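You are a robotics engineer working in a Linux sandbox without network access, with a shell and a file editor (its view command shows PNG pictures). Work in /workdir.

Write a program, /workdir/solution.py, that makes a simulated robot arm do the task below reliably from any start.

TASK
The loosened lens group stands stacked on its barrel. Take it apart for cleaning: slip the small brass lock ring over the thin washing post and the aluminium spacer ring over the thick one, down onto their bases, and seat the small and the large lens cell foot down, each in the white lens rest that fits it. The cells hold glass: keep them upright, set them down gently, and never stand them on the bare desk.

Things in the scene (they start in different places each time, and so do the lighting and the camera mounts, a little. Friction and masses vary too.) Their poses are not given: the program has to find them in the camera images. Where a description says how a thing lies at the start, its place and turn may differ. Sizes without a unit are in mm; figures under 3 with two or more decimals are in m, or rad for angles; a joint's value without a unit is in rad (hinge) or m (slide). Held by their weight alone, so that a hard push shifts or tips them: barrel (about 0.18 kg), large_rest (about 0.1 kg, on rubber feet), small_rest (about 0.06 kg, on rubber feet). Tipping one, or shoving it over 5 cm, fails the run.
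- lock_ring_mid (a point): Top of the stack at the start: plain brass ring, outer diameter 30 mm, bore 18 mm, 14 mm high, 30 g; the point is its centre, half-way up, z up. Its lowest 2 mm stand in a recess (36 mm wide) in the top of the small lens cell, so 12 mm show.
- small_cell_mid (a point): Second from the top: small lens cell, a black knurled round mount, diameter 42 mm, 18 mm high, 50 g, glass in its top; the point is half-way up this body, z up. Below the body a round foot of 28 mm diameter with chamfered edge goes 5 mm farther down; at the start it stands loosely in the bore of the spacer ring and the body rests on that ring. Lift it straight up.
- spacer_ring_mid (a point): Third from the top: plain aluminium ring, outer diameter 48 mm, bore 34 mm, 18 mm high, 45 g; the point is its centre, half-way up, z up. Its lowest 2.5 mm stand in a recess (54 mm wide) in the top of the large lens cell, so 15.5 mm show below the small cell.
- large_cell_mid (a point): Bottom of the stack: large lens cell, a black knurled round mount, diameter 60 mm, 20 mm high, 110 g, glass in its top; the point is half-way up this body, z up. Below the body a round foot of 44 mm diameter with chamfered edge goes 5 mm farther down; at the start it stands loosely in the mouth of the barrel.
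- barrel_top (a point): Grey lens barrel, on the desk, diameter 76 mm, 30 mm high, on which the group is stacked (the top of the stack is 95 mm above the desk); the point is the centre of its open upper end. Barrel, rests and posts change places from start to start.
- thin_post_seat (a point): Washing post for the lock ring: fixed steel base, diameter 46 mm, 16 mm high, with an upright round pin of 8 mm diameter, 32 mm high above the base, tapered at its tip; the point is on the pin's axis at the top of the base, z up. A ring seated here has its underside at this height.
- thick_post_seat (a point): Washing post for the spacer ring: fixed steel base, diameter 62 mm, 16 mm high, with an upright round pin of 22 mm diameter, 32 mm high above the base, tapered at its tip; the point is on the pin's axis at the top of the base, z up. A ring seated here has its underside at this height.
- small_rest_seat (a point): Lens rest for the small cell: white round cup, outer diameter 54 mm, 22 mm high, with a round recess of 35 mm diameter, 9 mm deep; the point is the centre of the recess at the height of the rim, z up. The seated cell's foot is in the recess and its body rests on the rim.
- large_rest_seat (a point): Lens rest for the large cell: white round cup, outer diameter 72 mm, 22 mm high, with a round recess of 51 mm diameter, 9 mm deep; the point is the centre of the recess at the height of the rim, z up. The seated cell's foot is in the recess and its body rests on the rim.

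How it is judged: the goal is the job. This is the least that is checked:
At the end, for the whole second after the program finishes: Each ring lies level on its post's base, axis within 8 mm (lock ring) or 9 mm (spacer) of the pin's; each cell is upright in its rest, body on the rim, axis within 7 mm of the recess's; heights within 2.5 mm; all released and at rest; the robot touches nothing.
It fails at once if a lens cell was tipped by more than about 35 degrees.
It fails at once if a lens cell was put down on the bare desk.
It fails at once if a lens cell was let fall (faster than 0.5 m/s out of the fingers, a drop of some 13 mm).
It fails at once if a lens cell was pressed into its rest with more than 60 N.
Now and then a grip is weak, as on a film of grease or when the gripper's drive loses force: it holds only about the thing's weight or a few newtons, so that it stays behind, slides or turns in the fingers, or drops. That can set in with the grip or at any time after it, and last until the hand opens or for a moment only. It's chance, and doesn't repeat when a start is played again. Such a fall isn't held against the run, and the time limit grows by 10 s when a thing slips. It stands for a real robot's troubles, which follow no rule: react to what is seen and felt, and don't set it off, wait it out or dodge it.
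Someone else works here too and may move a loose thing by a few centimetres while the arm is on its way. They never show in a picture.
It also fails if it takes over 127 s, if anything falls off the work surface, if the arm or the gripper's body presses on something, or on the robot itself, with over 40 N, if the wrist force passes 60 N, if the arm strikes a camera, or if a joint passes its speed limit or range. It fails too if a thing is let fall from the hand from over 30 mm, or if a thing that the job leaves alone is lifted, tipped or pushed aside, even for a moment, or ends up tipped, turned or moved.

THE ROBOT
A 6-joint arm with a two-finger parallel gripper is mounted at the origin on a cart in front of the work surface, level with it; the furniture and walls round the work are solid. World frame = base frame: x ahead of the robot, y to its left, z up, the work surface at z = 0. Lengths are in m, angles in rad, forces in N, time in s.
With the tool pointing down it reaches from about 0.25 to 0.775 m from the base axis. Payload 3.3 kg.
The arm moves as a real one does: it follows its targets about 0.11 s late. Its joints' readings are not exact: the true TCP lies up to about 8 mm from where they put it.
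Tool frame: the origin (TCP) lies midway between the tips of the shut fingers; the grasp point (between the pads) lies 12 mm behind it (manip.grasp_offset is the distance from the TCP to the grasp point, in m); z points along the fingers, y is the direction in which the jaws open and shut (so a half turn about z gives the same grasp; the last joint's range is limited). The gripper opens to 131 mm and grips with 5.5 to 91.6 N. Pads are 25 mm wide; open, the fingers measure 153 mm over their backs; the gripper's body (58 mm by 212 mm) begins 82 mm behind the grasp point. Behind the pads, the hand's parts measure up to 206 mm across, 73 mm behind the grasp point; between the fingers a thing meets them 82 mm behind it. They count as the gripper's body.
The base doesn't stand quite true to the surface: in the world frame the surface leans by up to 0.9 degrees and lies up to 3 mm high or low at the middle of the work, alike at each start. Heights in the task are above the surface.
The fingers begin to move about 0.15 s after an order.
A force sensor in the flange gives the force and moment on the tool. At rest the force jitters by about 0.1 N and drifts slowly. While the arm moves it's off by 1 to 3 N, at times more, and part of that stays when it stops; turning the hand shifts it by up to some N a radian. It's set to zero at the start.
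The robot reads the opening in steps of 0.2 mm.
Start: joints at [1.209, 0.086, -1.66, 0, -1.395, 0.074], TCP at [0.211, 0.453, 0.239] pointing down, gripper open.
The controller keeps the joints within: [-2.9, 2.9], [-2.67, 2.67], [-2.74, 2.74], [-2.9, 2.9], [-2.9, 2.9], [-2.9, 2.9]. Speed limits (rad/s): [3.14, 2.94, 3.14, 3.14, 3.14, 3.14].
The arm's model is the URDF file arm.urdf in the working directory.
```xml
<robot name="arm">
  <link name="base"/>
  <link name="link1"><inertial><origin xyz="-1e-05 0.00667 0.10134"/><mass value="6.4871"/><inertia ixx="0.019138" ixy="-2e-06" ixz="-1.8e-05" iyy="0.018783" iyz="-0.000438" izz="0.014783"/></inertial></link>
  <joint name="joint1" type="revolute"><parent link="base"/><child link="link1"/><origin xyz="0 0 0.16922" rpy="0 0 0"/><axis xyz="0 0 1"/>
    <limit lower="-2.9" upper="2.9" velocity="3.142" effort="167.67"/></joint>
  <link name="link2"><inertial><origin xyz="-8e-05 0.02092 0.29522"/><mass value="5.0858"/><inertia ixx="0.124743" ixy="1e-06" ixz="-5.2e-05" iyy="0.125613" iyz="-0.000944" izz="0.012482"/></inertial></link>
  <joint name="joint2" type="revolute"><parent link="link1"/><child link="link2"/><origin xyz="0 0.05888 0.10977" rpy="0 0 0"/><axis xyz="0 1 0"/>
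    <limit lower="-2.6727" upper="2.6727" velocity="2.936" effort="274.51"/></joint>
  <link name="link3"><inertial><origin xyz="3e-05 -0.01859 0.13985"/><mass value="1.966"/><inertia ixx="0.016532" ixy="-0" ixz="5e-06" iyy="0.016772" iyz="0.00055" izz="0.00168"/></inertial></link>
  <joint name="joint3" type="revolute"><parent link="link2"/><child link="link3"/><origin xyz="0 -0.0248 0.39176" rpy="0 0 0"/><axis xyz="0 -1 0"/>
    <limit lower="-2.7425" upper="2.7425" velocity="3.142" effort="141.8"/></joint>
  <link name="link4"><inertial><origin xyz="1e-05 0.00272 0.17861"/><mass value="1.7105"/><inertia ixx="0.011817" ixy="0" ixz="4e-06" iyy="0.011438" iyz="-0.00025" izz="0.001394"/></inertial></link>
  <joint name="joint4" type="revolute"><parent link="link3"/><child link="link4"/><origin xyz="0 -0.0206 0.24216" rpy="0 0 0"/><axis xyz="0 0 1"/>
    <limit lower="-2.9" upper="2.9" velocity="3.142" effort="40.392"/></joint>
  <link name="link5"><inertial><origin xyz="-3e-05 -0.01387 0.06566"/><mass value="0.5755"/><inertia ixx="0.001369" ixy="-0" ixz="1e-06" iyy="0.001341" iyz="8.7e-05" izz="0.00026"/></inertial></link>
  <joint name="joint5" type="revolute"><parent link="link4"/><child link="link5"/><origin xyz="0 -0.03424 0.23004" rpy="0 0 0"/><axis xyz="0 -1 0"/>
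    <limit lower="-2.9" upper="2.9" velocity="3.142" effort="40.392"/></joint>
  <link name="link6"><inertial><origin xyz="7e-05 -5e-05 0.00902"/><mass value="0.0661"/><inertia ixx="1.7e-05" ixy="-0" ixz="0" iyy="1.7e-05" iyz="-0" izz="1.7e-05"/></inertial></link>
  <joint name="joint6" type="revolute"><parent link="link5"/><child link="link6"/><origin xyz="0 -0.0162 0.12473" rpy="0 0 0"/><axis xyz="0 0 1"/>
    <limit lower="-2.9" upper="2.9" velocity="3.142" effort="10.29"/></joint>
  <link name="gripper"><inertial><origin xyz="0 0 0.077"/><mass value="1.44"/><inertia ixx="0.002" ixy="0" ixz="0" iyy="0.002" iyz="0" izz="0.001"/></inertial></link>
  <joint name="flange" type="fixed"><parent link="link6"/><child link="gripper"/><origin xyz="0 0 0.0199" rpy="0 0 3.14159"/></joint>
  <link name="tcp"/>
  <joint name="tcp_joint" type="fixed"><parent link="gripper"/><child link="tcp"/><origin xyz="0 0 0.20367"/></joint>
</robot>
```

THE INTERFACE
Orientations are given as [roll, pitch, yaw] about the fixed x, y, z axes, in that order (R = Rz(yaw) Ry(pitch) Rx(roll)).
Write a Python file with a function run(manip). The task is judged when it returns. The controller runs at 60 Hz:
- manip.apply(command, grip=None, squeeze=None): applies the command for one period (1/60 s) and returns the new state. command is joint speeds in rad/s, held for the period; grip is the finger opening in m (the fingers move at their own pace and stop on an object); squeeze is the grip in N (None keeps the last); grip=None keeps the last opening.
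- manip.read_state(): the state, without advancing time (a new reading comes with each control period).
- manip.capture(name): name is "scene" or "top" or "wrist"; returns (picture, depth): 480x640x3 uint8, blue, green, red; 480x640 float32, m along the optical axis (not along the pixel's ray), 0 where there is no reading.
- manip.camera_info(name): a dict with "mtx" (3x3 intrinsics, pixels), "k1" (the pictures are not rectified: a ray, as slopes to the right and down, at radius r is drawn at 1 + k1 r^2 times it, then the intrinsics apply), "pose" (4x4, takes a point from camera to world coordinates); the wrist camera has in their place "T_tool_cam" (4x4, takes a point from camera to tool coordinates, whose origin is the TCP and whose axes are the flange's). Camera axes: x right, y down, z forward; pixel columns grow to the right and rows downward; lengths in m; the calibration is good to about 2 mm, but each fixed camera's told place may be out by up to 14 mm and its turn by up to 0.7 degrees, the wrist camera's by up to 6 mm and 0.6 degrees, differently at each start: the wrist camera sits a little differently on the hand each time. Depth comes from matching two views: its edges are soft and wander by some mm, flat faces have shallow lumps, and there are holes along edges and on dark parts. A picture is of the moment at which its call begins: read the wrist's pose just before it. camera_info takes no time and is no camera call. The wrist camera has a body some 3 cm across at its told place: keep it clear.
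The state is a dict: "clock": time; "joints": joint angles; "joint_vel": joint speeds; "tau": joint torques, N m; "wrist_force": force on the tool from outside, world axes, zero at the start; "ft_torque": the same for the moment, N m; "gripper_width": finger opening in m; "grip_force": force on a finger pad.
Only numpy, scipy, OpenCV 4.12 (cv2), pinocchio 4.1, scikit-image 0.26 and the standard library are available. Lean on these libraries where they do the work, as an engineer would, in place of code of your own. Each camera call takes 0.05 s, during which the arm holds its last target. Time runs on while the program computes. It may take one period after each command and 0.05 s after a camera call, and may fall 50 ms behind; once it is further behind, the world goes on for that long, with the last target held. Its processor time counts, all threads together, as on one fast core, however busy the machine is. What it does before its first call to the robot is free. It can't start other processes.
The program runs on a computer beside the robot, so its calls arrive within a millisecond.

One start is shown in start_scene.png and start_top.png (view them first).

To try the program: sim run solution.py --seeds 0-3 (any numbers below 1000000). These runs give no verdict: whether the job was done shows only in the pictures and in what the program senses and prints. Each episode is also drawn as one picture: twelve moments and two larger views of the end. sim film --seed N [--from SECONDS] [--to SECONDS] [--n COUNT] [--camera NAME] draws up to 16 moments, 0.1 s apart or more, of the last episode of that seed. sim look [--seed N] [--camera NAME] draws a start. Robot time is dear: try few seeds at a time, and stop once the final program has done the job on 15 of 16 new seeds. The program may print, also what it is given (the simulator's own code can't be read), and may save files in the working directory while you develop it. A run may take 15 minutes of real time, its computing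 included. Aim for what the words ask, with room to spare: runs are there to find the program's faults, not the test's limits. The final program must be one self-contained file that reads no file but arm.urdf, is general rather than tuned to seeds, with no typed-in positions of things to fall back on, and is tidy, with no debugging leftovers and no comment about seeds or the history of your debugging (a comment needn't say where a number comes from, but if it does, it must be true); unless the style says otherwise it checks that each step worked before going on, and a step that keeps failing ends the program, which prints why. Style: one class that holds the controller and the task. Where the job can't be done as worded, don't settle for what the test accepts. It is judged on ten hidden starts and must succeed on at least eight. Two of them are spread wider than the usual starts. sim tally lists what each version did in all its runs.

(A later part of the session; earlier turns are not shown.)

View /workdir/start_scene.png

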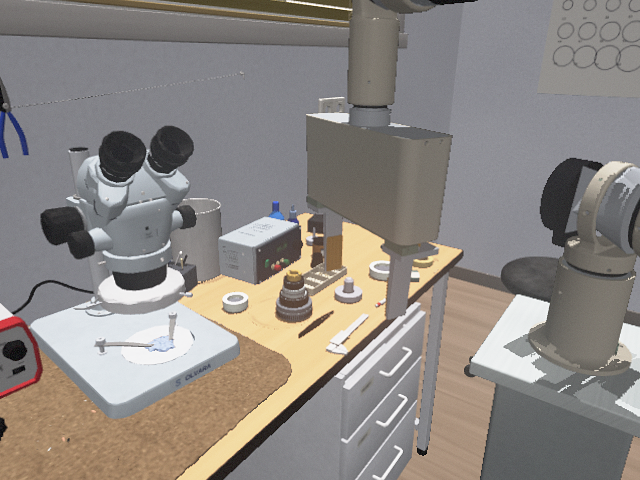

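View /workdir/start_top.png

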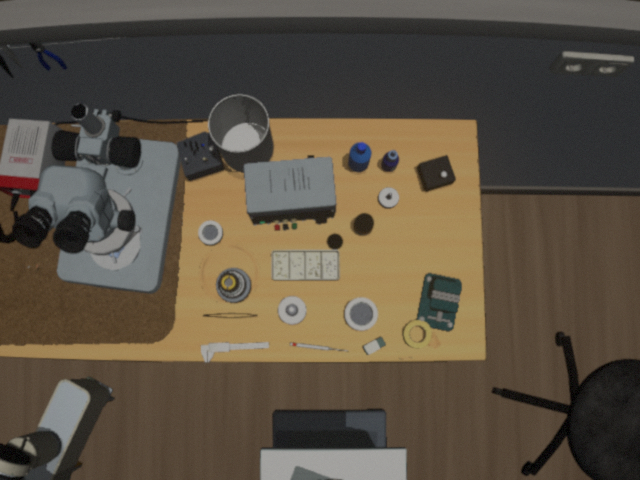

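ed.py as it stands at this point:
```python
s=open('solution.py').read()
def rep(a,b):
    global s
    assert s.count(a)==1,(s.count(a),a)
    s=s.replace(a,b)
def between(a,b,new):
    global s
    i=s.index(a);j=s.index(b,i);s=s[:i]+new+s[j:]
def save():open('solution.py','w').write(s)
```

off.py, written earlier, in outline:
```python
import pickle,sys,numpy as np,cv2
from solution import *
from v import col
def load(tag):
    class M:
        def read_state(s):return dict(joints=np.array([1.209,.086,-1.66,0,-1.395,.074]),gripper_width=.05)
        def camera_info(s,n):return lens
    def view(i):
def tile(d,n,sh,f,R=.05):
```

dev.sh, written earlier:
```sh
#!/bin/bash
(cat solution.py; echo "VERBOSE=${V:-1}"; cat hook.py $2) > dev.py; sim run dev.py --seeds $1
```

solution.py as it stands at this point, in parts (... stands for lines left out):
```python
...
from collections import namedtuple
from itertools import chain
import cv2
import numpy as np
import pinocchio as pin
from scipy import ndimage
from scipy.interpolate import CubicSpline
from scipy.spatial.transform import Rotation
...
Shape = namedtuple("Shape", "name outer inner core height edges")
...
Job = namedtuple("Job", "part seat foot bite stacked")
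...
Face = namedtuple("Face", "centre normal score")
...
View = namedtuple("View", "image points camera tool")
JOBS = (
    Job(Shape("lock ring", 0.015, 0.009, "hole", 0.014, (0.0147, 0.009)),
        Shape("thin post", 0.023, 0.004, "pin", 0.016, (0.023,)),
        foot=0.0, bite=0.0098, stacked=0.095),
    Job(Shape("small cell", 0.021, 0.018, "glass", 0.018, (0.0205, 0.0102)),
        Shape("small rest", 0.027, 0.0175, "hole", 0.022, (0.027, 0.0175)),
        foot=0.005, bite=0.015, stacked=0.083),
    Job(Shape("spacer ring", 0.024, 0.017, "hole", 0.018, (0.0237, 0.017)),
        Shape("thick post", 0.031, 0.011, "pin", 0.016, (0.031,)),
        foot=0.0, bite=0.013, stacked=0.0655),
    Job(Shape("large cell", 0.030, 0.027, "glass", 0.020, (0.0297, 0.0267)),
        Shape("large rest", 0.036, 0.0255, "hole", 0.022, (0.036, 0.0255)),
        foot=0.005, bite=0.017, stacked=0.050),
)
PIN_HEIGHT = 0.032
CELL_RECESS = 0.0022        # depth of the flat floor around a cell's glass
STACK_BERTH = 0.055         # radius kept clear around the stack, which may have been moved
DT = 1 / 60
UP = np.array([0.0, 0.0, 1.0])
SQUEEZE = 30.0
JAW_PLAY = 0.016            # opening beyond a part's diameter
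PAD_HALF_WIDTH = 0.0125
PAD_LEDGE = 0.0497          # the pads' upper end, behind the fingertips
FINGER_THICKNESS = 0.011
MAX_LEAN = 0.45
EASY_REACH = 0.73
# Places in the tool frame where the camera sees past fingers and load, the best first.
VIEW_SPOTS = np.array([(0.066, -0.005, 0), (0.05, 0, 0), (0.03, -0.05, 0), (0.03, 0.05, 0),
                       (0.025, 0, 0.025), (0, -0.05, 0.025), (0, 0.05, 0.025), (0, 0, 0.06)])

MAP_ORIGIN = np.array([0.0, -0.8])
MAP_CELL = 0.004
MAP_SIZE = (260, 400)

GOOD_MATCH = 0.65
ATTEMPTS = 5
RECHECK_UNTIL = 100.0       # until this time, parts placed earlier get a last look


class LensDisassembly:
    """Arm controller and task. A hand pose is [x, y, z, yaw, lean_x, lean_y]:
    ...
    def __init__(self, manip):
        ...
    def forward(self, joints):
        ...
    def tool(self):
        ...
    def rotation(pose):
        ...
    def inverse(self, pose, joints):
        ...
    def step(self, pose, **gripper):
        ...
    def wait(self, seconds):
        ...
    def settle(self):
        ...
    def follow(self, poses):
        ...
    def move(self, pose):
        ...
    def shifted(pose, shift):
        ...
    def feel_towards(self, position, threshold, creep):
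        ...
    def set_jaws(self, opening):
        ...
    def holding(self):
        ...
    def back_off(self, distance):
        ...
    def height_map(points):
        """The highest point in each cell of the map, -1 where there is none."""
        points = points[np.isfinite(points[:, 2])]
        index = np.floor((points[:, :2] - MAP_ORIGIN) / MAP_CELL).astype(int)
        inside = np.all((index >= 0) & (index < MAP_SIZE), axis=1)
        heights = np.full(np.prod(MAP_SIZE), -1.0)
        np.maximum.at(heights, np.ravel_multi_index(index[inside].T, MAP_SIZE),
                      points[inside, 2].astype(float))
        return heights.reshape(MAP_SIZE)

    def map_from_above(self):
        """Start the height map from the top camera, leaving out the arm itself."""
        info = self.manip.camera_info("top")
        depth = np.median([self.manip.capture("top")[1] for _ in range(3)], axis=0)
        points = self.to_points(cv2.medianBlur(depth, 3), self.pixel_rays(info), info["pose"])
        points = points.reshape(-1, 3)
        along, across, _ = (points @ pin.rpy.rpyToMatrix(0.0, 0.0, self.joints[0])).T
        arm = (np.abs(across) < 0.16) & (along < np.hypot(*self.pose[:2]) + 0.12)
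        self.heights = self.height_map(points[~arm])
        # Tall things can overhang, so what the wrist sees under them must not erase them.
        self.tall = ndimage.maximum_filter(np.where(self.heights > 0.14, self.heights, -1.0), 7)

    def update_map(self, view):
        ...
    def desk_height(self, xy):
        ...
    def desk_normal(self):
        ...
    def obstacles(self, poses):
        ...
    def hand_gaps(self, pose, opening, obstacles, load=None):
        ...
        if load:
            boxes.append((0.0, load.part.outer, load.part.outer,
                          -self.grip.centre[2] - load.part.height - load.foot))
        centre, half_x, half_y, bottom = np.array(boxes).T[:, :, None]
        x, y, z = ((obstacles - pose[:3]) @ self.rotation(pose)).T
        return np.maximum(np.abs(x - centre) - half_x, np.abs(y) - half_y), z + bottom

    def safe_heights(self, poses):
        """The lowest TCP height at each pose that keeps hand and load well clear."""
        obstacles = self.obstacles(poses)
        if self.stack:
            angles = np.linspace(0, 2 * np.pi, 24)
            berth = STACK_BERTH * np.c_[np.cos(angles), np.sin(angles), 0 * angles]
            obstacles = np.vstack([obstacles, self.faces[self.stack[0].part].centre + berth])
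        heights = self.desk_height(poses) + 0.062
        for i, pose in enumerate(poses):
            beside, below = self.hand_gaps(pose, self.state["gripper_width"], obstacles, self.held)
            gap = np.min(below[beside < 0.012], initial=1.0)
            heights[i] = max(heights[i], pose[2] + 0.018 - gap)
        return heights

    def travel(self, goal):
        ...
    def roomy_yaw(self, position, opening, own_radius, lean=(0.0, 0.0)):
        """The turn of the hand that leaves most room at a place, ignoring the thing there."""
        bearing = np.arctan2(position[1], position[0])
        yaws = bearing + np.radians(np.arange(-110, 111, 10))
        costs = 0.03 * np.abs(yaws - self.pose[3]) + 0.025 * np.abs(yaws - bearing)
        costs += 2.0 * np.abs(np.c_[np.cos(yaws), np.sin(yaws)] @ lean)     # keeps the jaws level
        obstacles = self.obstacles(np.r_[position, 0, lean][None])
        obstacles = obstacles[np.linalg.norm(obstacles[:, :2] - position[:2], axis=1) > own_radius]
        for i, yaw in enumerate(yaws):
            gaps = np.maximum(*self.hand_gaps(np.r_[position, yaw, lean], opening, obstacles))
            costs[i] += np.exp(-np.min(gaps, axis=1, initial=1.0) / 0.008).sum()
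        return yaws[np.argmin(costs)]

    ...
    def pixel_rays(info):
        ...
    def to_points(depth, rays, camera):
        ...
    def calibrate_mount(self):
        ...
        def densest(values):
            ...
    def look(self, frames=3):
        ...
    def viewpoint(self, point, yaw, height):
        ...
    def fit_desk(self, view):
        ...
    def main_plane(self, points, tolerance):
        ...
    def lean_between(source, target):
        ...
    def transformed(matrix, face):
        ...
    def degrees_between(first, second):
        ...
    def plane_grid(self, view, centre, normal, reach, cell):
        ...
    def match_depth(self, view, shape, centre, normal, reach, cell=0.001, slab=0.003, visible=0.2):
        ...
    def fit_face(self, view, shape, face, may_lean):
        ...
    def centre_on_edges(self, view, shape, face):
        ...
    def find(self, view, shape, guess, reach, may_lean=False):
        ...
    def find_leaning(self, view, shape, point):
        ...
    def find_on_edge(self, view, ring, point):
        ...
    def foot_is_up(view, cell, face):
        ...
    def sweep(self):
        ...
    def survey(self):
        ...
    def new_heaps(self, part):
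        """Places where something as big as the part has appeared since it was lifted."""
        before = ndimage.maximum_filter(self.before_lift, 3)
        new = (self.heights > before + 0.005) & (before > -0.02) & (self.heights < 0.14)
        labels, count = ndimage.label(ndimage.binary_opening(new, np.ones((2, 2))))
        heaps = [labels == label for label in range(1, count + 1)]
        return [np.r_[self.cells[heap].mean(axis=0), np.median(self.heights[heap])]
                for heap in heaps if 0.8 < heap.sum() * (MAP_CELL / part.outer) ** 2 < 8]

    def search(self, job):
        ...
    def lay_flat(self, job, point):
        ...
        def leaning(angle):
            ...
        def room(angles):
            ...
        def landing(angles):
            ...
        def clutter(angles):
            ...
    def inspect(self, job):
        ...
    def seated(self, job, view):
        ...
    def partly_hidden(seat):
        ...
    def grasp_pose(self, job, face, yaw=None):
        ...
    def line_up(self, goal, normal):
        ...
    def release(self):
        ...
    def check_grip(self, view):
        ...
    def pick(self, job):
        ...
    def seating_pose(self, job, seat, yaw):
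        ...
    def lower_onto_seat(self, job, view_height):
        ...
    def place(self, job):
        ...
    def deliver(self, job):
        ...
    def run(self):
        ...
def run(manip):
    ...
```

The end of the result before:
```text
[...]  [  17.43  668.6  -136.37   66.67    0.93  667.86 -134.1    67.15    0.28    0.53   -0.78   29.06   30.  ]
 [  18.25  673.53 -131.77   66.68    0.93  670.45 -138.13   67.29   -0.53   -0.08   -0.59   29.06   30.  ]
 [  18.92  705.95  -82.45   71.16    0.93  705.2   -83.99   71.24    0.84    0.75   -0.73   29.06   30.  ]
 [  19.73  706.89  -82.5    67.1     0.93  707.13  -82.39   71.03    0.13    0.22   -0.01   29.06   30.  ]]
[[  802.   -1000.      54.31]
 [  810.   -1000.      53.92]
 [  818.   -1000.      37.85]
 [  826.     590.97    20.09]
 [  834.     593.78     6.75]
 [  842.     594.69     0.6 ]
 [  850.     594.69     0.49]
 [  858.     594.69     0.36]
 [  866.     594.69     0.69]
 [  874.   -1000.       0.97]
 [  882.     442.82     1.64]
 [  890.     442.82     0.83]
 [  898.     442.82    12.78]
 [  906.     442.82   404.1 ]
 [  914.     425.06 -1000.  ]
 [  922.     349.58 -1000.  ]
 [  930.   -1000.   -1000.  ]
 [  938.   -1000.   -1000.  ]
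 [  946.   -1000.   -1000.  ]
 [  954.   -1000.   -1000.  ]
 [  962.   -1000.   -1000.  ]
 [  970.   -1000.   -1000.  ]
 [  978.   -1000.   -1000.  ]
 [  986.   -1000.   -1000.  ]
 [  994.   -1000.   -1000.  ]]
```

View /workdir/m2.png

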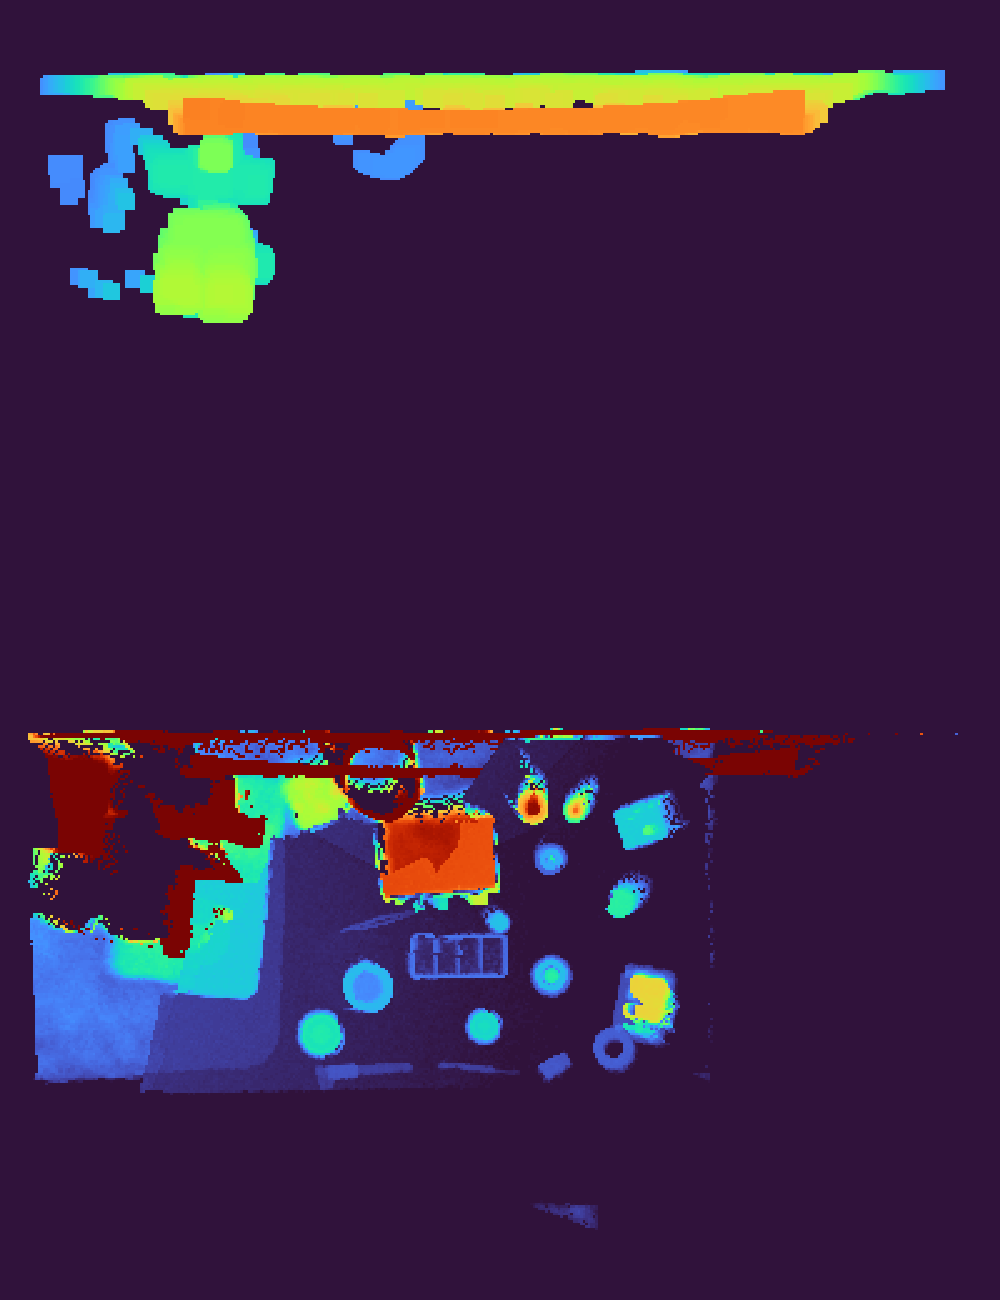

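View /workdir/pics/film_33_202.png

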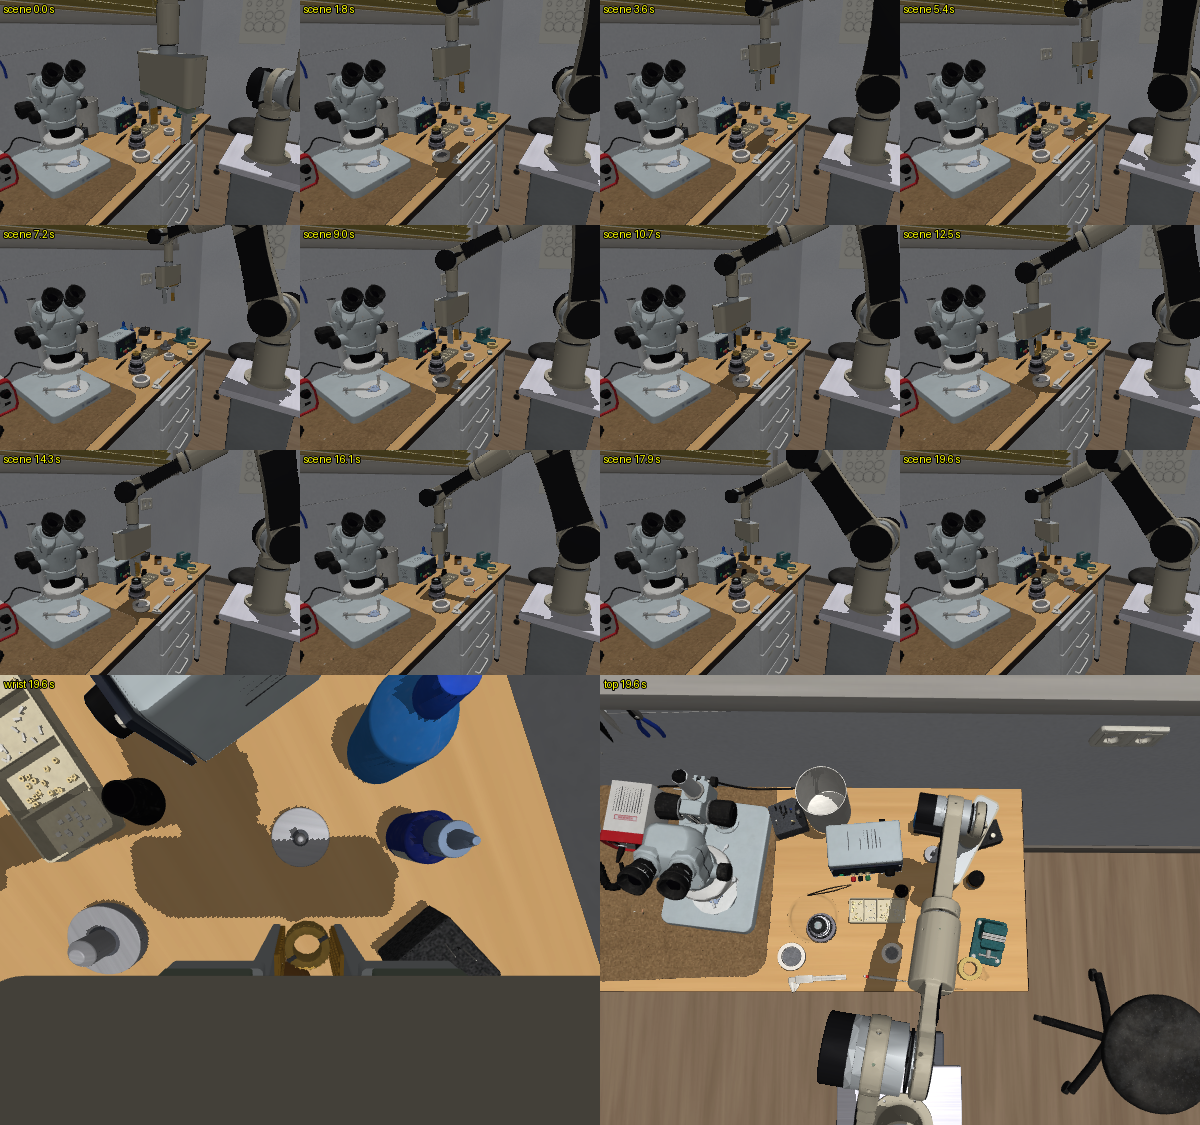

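```bash
cd /workdir; cat > e8.py <<'E'
from ed import *
rep("MAP_SIZE = (260, 400)\n","MAP_SIZE = (260, 400)\nMAP_CEILING = 0.5           # the hand works below anything higher, such as a wall shelf\n")
rep("points = points[np.isfinite(points[:, 2])]","points = points[points[:, 2] < MAP_CEILING]")
rep("def safe_heights(self, poses):","def safe_heights(self, poses, margin=0.012):")
rep("below[beside < 0.012]","below[beside < margin]")
between("        obstacles = self.obstacles(np.r_[position, 0, lean]","        return yaws[",'''        poses = np.array([np.r_[position, yaw, lean] for yaw in yaws])
        costs += 3.0 * np.maximum(self.safe_heights(poses, margin=0.02) - TALL, 0)
        obstacles = self.obstacles(poses)
        obstacles = obstacles[np.linalg.norm(obstacles[:, :2] - position[:2], axis=1) > own_radius]
        for i, pose in enumerate(poses):
            gaps = np.maximum(*self.hand_gaps(pose, opening, obstacles))
            costs[i] += np.exp(-np.min(gaps, axis=1, initial=1.0) / 0.008).sum()
''')
rep("self.heights > 0.14","self.heights > TALL")
rep("self.heights < 0.14","self.heights < TALL")
rep("MAP_CEILING = 0.5 ","TALL = 0.14                 # higher than any thing of the job can be\nMAP_CEILING = 0.5 ")
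save()
E
python3 e8.py; cat > plan.py <<'E'
from off import *
for tag in sys.argv[1:]:
  d=load(tag);d.heights[d.heights>.5]=-1;d.tall[d.tall>.5]=-1
  for n,sh,g,r,f in d.finds:
    if f and ('rest' in sh[0] or 'post' in sh[0] or r==.07):d.heights[np.linalg.norm(d.cells-f[0][:2],axis=-1)<.05]=0
  free=ndimage.distance_transform_edt(d.heights-d.desk_height(d.cells)<.012)*.004
  job=JOBS[3];d.held=job;d.grip=Face(np.array([0,0,-.017]),-UP,1);d.state['gripper_width']=.06
  q0=d.joints.copy()
  def follow(P):
    for p in np.linspace(P[0],P[-1],4) if len(P)==2 else P:d.joints=d.inverse(p,d.joints)
    d.pose=P[-1];d.peak=max(d.peak,P[:,2].max())
  d.follow=follow
  for x in np.arange(.76,.35,-.03):
    row='%.2f '%x
    for y in np.arange(.34,-.3,-.03):
      if free[int(x/.004),int((y+.8)/.004)]<.04 or np.hypot(x,y)>.78:row+='    .   ';continue
      d.pose=np.array([.48,0,.11,0,0,0]);d.joints=d.inverse(d.pose,np.r_[0,q0[1:]]);d.peak=0
      c=np.array([x,y,.025]);yaw=d.roomy_yaw(c,.076,.044);P=np.r_[c,yaw,0,0]
      gap=np.maximum(*d.hand_gaps(P,.076,d.obstacles(P[None])))[1:].min(initial=.099)
      try:
        d.travel(d.viewpoint(c,yaw,.05));d.travel(d.shifted(P,.02*UP));row+='%4d/%-3d'%(d.peak*1000,gap*1000)
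      except RuntimeError:row+='  FAIL  '
    print(row)
  print('     '+''.join('%6.2f  '%y for y in np.arange(.34,-.3,-.03)))
E
python3 plan.py r76423 r68223
```

```text
0.76     .       .       .       .       .       .       .       .       .       .       .       .       .       .       .       .       .       .       .       .       .       .   
0.73     .       .       .       .       .       .       .       .       .       .       .       .       .       .       .       .       .       .       .       .       .       .   
0.70     .    110/14  134/16  134/3      .       .       .       .       .       .       .       .       .    110/3   110/6   110/21  110/32     .       .       .       .    110/54 
0.67     .    110/13  110/25  110/22     .       .       .       .       .       .       .       .       .    110/16  110/20  110/36  110/50     .       .       .       .    110/54 
0.64     .    110/11  110/25  110/33     .       .       .       .       .       .       .       .       .    110/22  110/35  110/43     .       .       .       .       .    110/50 
0.61     .    110/7   110/36  110/38  110/21     .       .       .       .       .       .       .       .       .    110/50  110/43     .       .       .       .    111/27  111/40 
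0.58     .    110/2   110/34  110/36  110/35  110/32     .       .       .       .       .       .       .    110/36  110/60  110/27  110/30     .       .    111/30  111/30  112/43 
0.55  298/-19 206/0   110/29  110/28  110/34  110/24     .       .       .       .       .       .       .    110/36  110/60  110/48  110/46     .       .       .       .       .   
0.52  274/-19 266/0   110/22  110/32  110/48  110/52     .       .       .       .       .       .       .    110/57  110/60  110/27  110/36     .       .       .       .       .   
0.49  270/-6  110/12  110/32  110/45  110/64  110/89     .       .       .       .       .       .       .    110/70  110/37  110/27  110/28     .       .       .       .       .   
0.46  260/6   110/27  110/39  110/56  110/82  110/89  110/89  110/87  110/89  110/89  110/89  110/89  110/90  110/41  110/27  110/27     .       .       .       .       .       .   
0.43  110/29  110/47  110/53  110/72  110/89  110/89  110/89  110/89  110/89  110/89  110/89  110/89  110/90  110/44  110/28  110/63     .       .       .       .       .       .   
0.40  110/51  110/71  110/88  110/73  110/96  110/95  110/89  110/89  110/89  110/90  110/89  110/89  110/91     .       .       .       .       .       .       .       .       .   
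0.37  110/76  110/89  110/89  110/89  110/89  110/89  110/89  110/89  110/89  110/89  110/90  110/90  110/90     .       .       .       .       .       .       .    110/37  110/48 
       0.34    0.31    0.28    0.25    0.22    0.19    0.16    0.13    0.10    0.07    0.04    0.01   -0.02   -0.05   -0.08   -0.11   -0.14   -0.17   -0.20   -0.23   -0.26   -0.29  
0.76     .       .       .       .       .       .       .       .       .       .       .       .       .       .       .       .       .       .       .       .       .       .   
0.73     .       .       .       .       .       .       .       .       .       .       .       .       .       .       .       .       .       .       .       .       .       .   
0.70     .    110/14  133/16  129/8      .       .       .       .       .       .       .       .       .       .       .    110/32  110/24  110/32     .       .       .    110/70 
0.67     .    170/10  110/20  110/19     .       .       .       .       .       .       .       .       .    124/7   110/31  110/37  110/31  110/59  110/53  110/68  110/63  110/70 
0.64     .    192/7   110/29  110/31     .       .       .       .       .       .       .       .       .    110/21  110/41  110/38  110/32  110/59  110/59  110/72  110/72  110/71 
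0.61     .    110/13  110/37  110/35  110/24  129/12     .       .       .       .       .       .       .       .    110/59  110/36  110/62  110/62  110/55  110/50  110/60  110/70 
0.58     .    110/8   110/41  110/42  110/39  110/22     .       .       .       .       .       .       .    110/26  110/60  110/72  110/64  110/40  110/33  110/29  110/35  110/45 
0.55  287/-19 110/7   110/35  110/31  110/38  110/24     .       .       .       .       .       .       .    110/29  110/73  110/28  110/32     .       .       .       .       .   
0.52  253/-13 165/11  110/29  110/47  110/44  110/73     .       .       .       .       .       .       .    110/56  110/57  110/28  110/28     .       .       .       .       .   
0.49  250/-2  110/23  110/43  110/68  110/66  110/89     .       .       .       .       .       .       .    110/75  110/75  110/28  110/28     .       .       .       .       .   
0.46  110/17  110/37  110/49  110/67  110/89  110/89  110/88  110/73  110/89  110/89  110/89  110/89  110/89  110/39  110/28  110/28     .       .       .       .       .       .   
0.43  110/40  110/33  110/49  110/71  110/89  110/89  110/89  110/89  110/89  110/89  110/89  110/89  110/89  110/43  110/35  110/65     .       .       .       .       .       .   
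0.40  110/63  110/83  110/89  110/73  110/95  110/95  110/90  110/89  110/89  110/90  110/89  110/89  110/91     .       .       .       .       .       .       .       .       .   
0.37  110/76  110/75  110/90  110/89  110/89  110/89  110/89  110/89  110/89  110/89  110/90  110/90  110/89     .       .       .       .       .       .       .       .       .   
       0.34    0.31    0.28    0.25    0.22    0.19    0.16    0.13    0.10    0.07    0.04    0.01   -0.02   -0.05   -0.08   -0.11   -0.14   -0.17   -0.20   -0.23   -0.26   -0.29
```

```bash
cd /workdir; md5sum solution.py; (sim run solution.py --seeds 300-303; sim run solution.py --seeds 304-307) | tee f1.txt
```

```text
d4410b5225989dae8afbbb963cc92e51  solution.py
seed 300: ran (81.47 s, 0.55 s of it while the program computed)
  peaks (forces smoothed over 0.04 s; joint_speed as a share of its limit): {'wrist_N': 9.75, 'joint_speed': 0.53}; upsets: ['small_rest was moved 15 mm at 7.1 s']
  printed:
    small cell: the small rest has been moved
    Done: both rings are on their posts and both cells in their rests.
seed 301: ran (91.09 s, 0.62 s of it while the program computed)
  peaks (forces smoothed over 0.04 s; joint_speed as a share of its limit): {'wrist_N': 14.22, 'joint_speed': 0.53}; upsets: ['small_rest was moved 23 mm at 3.1 s']
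  printed:
    small cell: the small rest has been moved
    spacer ring: it was not held firmly and was put back
    Done: both rings are on their posts and both cells in their rests.
seed 302: ran (94.03 s, 0.87 s of it while the program computed)
  peaks (forces smoothed over 0.04 s; joint_speed as a share of its limit): {'wrist_N': 13.72, 'joint_speed': 0.52}; upsets: ['small_rest was moved 35 mm at 6.6 s']
  printed:
    spacer ring: it was not held firmly and was put back
    Done: both rings are on their posts and both cells in their rests.
seed 303: ran (92.26 s, 0.68 s of it while the program computed)
  peaks (forces smoothed over 0.04 s; joint_speed as a share of its limit): {'wrist_N': 10.43, 'joint_speed': 0.53}
  printed:
    spacer ring: it was not held firmly and was put back
    Done: both rings are on their posts and both cells in their rests.
seed 300 drawn, picture: /workdir/pics/film_42_300.png
seed 301 drawn, picture: /workdir/pics/film_42_301.png
seed 302 drawn, picture: /workdir/pics/film_42_302.png
seed 303 drawn, picture: /workdir/pics/film_42_303.png
4 run
seed 304: ran (82.45 s, 0.72 s of it while the program computed)
  peaks (forces smoothed over 0.04 s; joint_speed as a share of its limit): {'wrist_N': 12.67, 'joint_speed': 0.45}
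  printed:
    Done: both rings are on their posts and both cells in their rests.
seed 305: ran (80.23 s, 0.53 s of it while the program computed)
  peaks (forces smoothed over 0.04 s; joint_speed as a share of its limit): {'wrist_N': 10.03, 'joint_speed': 0.53}; upsets: ['small_rest was moved 32 mm at 29.7 s']
  printed:
    small cell: the small rest has been moved
    Done: both rings are on their posts and both cells in their rests.
seed 306: ran (86.07 s, 1.13 s of it while the program computed)
  peaks (forces smoothed over 0.04 s; joint_speed as a share of its limit): {'wrist_N': 12.84, 'joint_speed': 0.53}; upsets: ['small_rest was moved 31 mm at 1.3 s']
  printed:
    Done: both rings are on their posts and both cells in their rests.
seed 307: ran (97.72 s, 0.59 s of it while the program computed)
  peaks (forces smoothed over 0.04 s; joint_speed as a share of its limit): {'wrist_N': 12.43, 'joint_speed': 0.53}
  printed:
    small cell: it slid out of the fingers as it was lifted
    small cell: it was not held firmly and was put back
    Done: both rings are on their posts and both cells in their rests.
seed 304 drawn, picture: /workdir/pics/film_46_304.png
seed 305 drawn, picture: /workdir/pics/film_46_305.png
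seed 306 drawn, picture: /workdir/pics/film_46_306.png
seed 307 drawn, picture: /workdir/pics/film_46_307.png
4 run
```

```bash
cd /workdir; (sim run solution.py --seeds 308-311; sim run solution.py --seeds 312-315) | tee f2.txt
python3 - <<'E'
import cv2,re,numpy as np
fs=re.findall(r'picture: (\S+)',open('f1.txt').read()+open('f2.txt').read())
for k in (0,1):
  ims=[]
  for f in fs[8*k:8*k+8]:
    i=cv2.imread(f);i=np.hstack([i[675:1000,:600],cv2.resize(i[790:1010,760:1040],(414,325),interpolation=cv2.INTER_CUBIC)]);cv2.putText(i,f[-7:-4],(5,318),0,.8,(0,255,255),2);ims.append(i)
  cv2.imwrite(f'end{k}.png',np.vstack([np.hstack(ims[i:i+2]) for i in range(0,8,2)]))
E
```

View /workdir/end0.png

View /workdir/end1.png

```text
seed 308: ran (96.2 s, 1.22 s of it while the program computed)
  peaks (forces smoothed over 0.04 s; joint_speed as a share of its limit): {'wrist_N': 12.48, 'joint_speed': 0.53}; upsets: ['small_rest was moved 21 mm at 3.0 s']
  printed:
    small cell: the small rest has been moved
    spacer ring: it was not held firmly and was put back
    Done: both rings are on their posts and both cells in their rests.
seed 309: ran (81.87 s, 0.92 s of it while the program computed)
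  peaks (forces smoothed over 0.04 s; joint_speed as a share of its limit): {'wrist_N': 12.39, 'joint_speed': 0.52}
  printed:
    Done: both rings are on their posts and both cells in their rests.
seed 310: ran (81.35 s, 1.0 s of it while the program computed)
  peaks (forces smoothed over 0.04 s; joint_speed as a share of its limit): {'wrist_N': 11.66, 'joint_speed': 0.53}
  printed:
    Done: both rings are on their posts and both cells in their rests.
seed 311: ran (81.96 s, 0.66 s of it while the program computed)
  peaks (forces smoothed over 0.04 s; joint_speed as a share of its limit): {'wrist_N': 9.57, 'joint_speed': 0.53}
  printed:
    Done: both rings are on their posts and both cells in their rests.
seed 308 drawn, picture: /workdir/pics/film_50_308.png
seed 309 drawn, picture: /workdir/pics/film_50_309.png
seed 310 drawn, picture: /workdir/pics/film_50_310.png
seed 311 drawn, picture: /workdir/pics/film_50_311.png
4 run
seed 312: ran (79.07 s, 0.53 s of it while the program computed)
  peaks (forces smoothed over 0.04 s; joint_speed as a share of its limit): {'wrist_N': 11.85, 'joint_speed': 0.53}; upsets: ['small_rest was moved 31 mm at 7.1 s']
  printed:
    small cell: the small rest has been moved
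    Done: both rings are on their posts and both cells in their rests.
seed 313: ran (80.08 s, 0.45 s of it while the program computed)
  peaks (forces smoothed over 0.04 s; joint_speed as a share of its limit): {'wrist_N': 11.41, 'joint_speed': 0.52}; upsets: ['small_rest was moved 16 mm at 13.3 s']
  printed:
    small cell: the small rest has been moved
    Done: both rings are on their posts and both cells in their rests.
seed 314: ran (79.75 s, 0.87 s of it while the program computed)
  peaks (forces smoothed over 0.04 s; joint_speed as a share of its limit): {'wrist_N': 12.45, 'joint_speed': 0.53}; upsets: ['small_rest was moved 18 mm at 1.7 s']
  printed:
    Done: both rings are on their posts and both cells in their rests.
seed 315: ran (83.54 s, 0.79 s of it while the program computed)
  peaks (forces smoothed over 0.04 s; joint_speed as a share of its limit): {'wrist_N': 11.46, 'joint_speed': 0.52}
  printed:
    Done: both rings are on their posts and both cells in their rests.
seed 312 drawn, picture: /workdir/pics/film_54_312.png
seed 313 drawn, picture: /workdir/pics/film_54_313.png
seed 314 drawn, picture: /workdir/pics/film_54_314.png
seed 315 drawn, picture: /workdir/pics/film_54_315.png
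4 run
```

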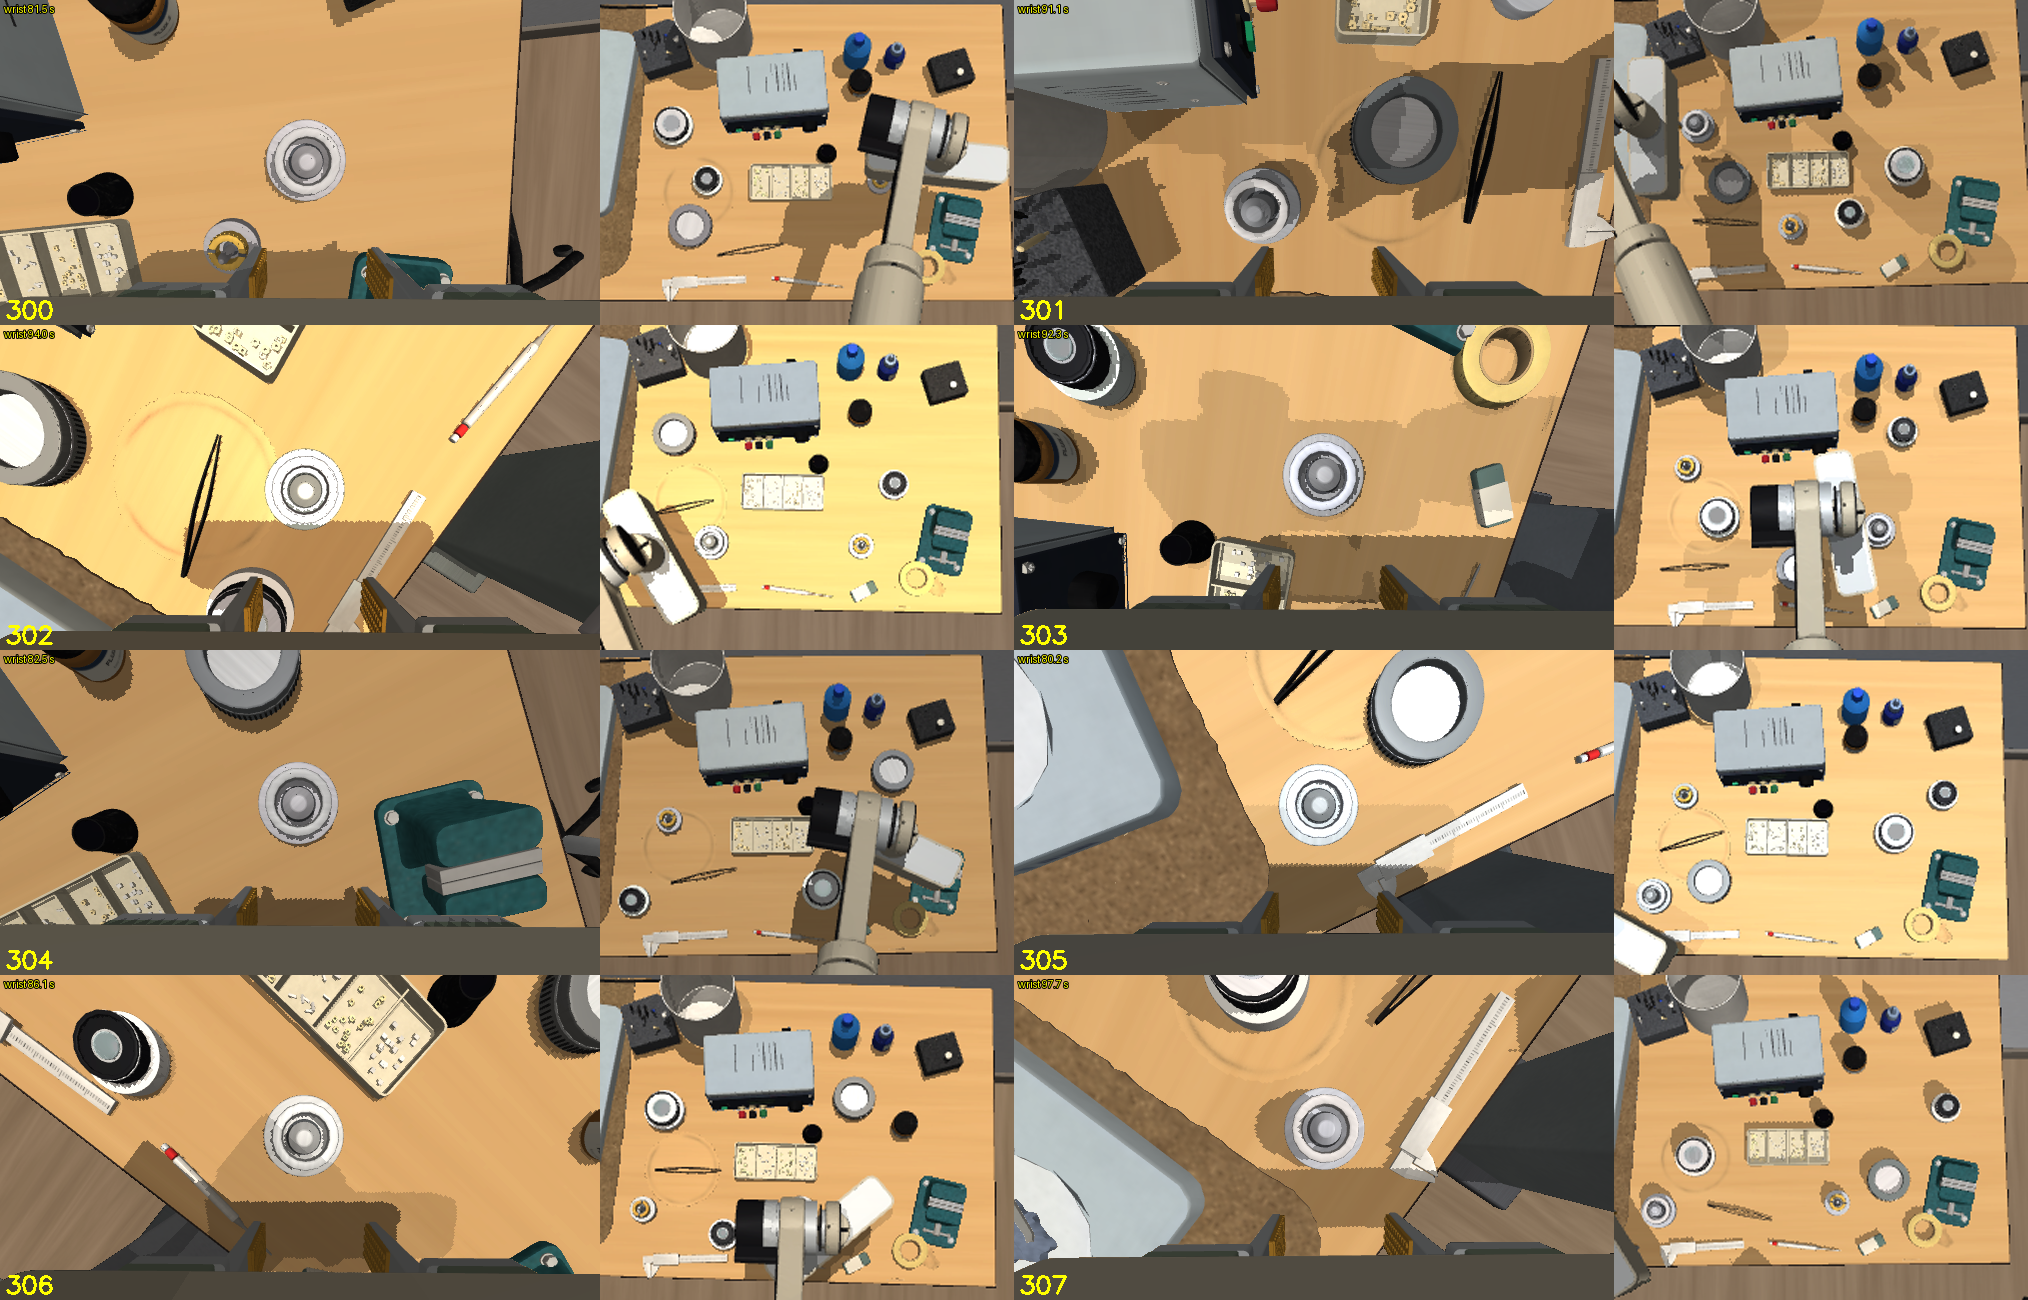

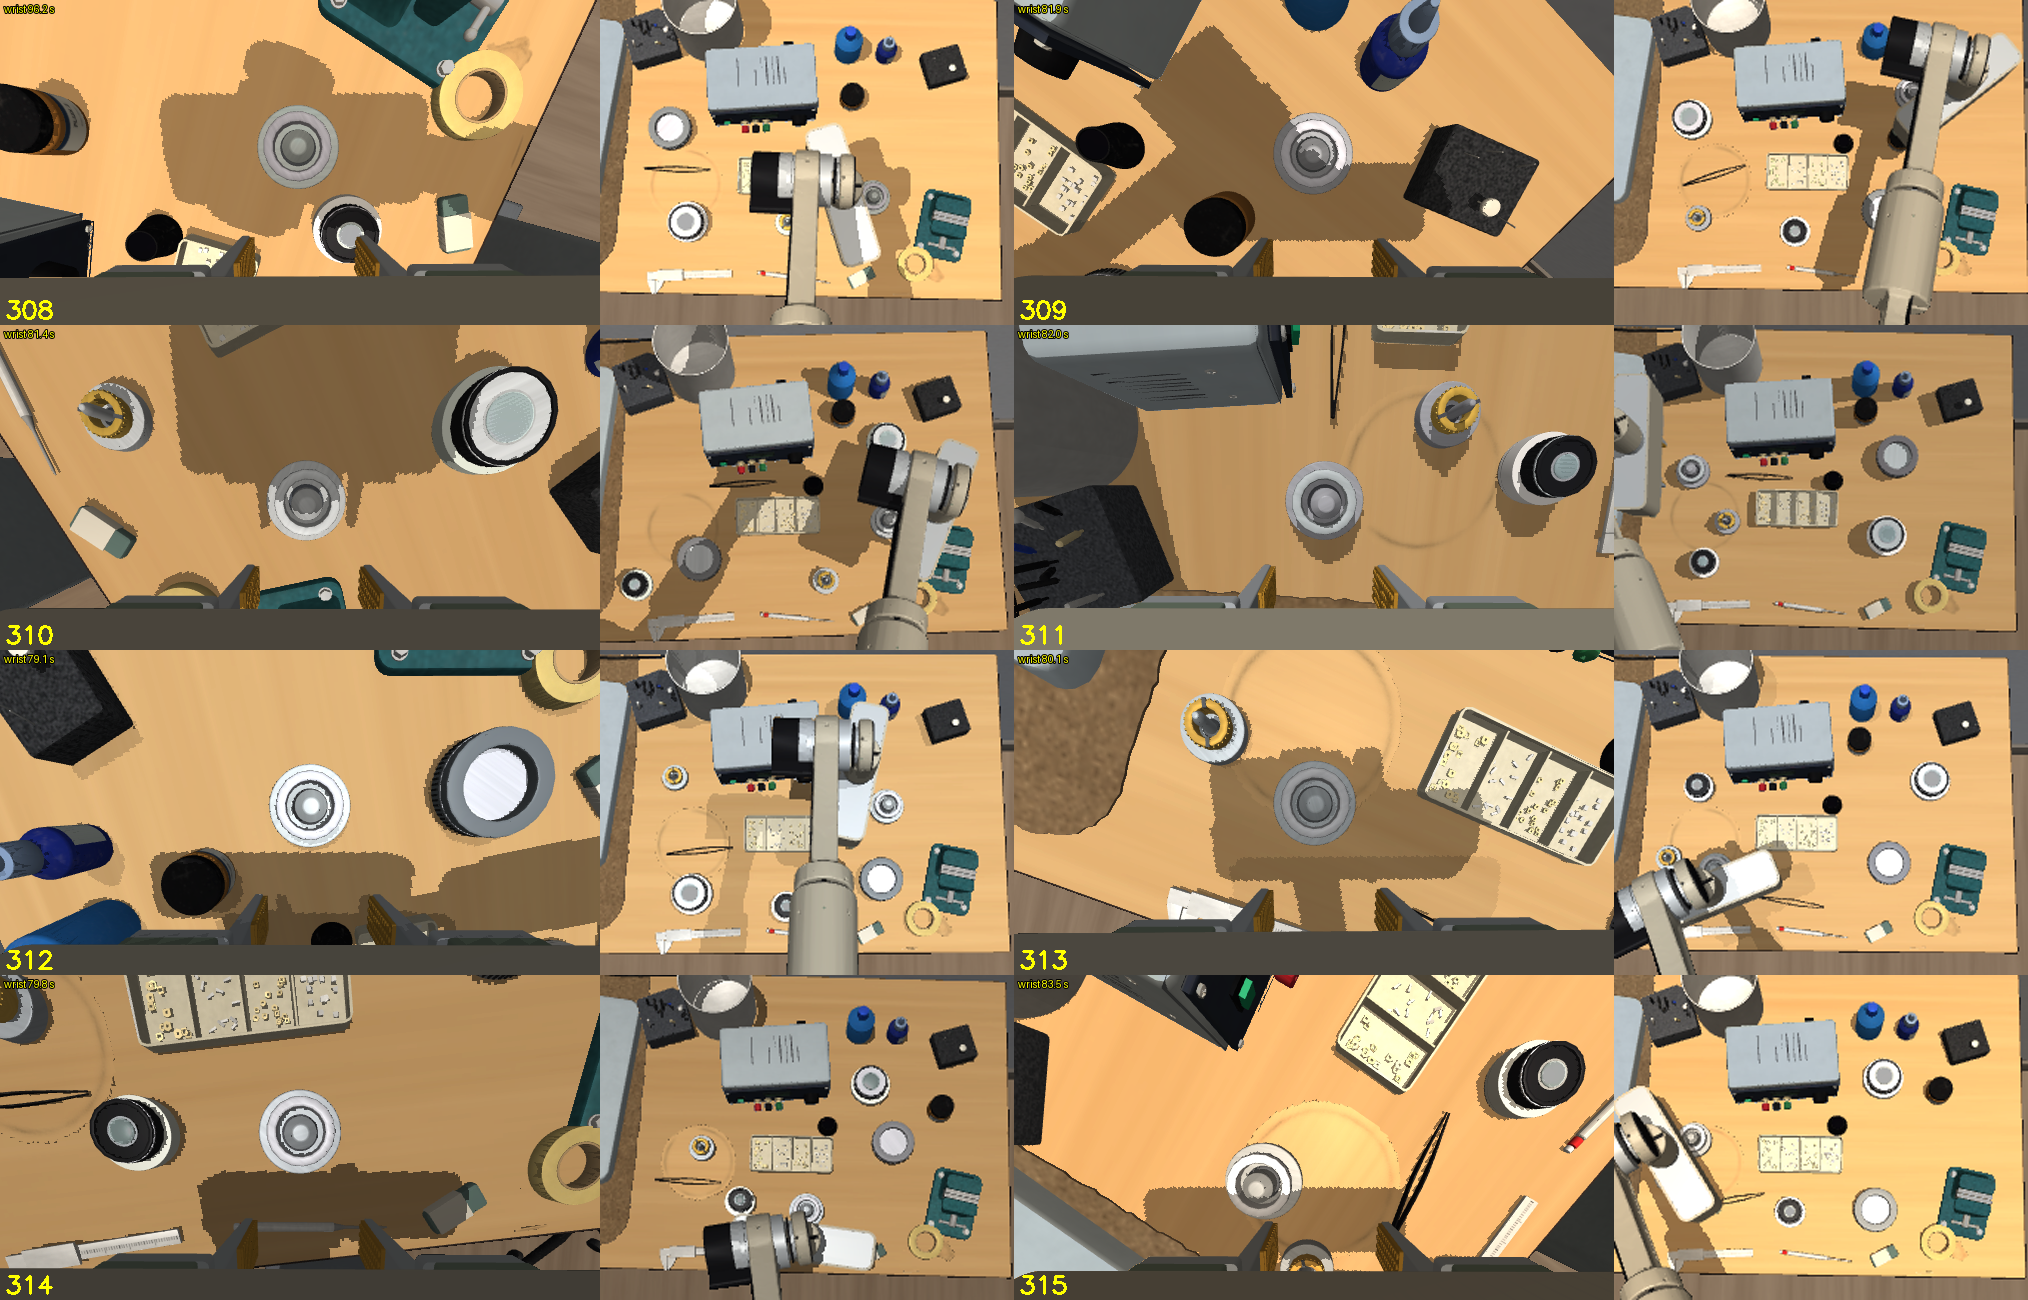

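```bash
cd /workdir; sim tally; md5sum solution.py; grep -niE "seed|debug|pickle|open\(" solution.py; grep -c "^class " solution.py; mkdir -p dev; for f in *.py *.txt dev.sh m.png m2.png end?.png data; do [ $f = solution.py ] || mv $f dev/; done; ls
```

```text
versions 1-1: 1 runs
version 2, p1.py: 1 runs, on seeds 1; peak wrist force 15 N, highest fall 0 mm, largest shift of a thing to be left alone 0 mm
version 3, dev.py: 2 runs, on seeds 1-2; peak wrist force 4 N, highest fall 0 mm, largest shift of a thing to be left alone 0 mm
version 4, dev.py: 2 runs, on seeds 1-2; peak wrist force 12 N, highest fall 0 mm, largest shift of a thing to be left alone 0 mm
version 5, dev.py: 4 runs, on seeds 3-6; peak wrist force 18 N, highest fall 0 mm, largest shift of a thing to be left alone 0 mm
version 6, dev.py: 4 runs, on seeds 5,7-9; peak wrist force 15 N, highest fall 0 mm, largest shift of a thing to be left alone 1 mm
version 7, dev.py: 4 runs, on seeds 10-13; peak wrist force 52 N, highest fall 50 mm, largest shift of a thing to be left alone 1 mm
version 8, dev.py: 4 runs, on seeds 11,13-15; peak wrist force 27 N, highest fall 44 mm, largest shift of a thing to be left alone 0 mm
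version 9, dev.py: 3 runs, on seeds 11,13,15; peak wrist force 21 N, highest fall 48 mm, largest shift of a thing to be left alone 7 mm
version 10, solution.py: 4 runs, on seeds 100-103; peak wrist force 13 N, highest fall 0 mm, largest shift of a thing to be left alone 0 mm
version 11, solution.py: 8 runs, on seeds 200-207; peak wrist force 15 N, highest fall 0 mm, largest shift of a thing to be left alone 0 mm
version 12, dev.py: 1 runs, on seeds 202; peak wrist force 13 N, highest fall 0 mm, largest shift of a thing to be left alone 0 mm
version 13, solution.py as it stands: 16 runs, on seeds 300-315; peak wrist force 14 N, highest fall 0 mm, largest shift of a thing to be left alone 1 mm
d4410b5225989dae8afbbb963cc92e51  solution.py
1
arm.urdf
dev
pics
solution.py
start_scene.png
start_top.png
```

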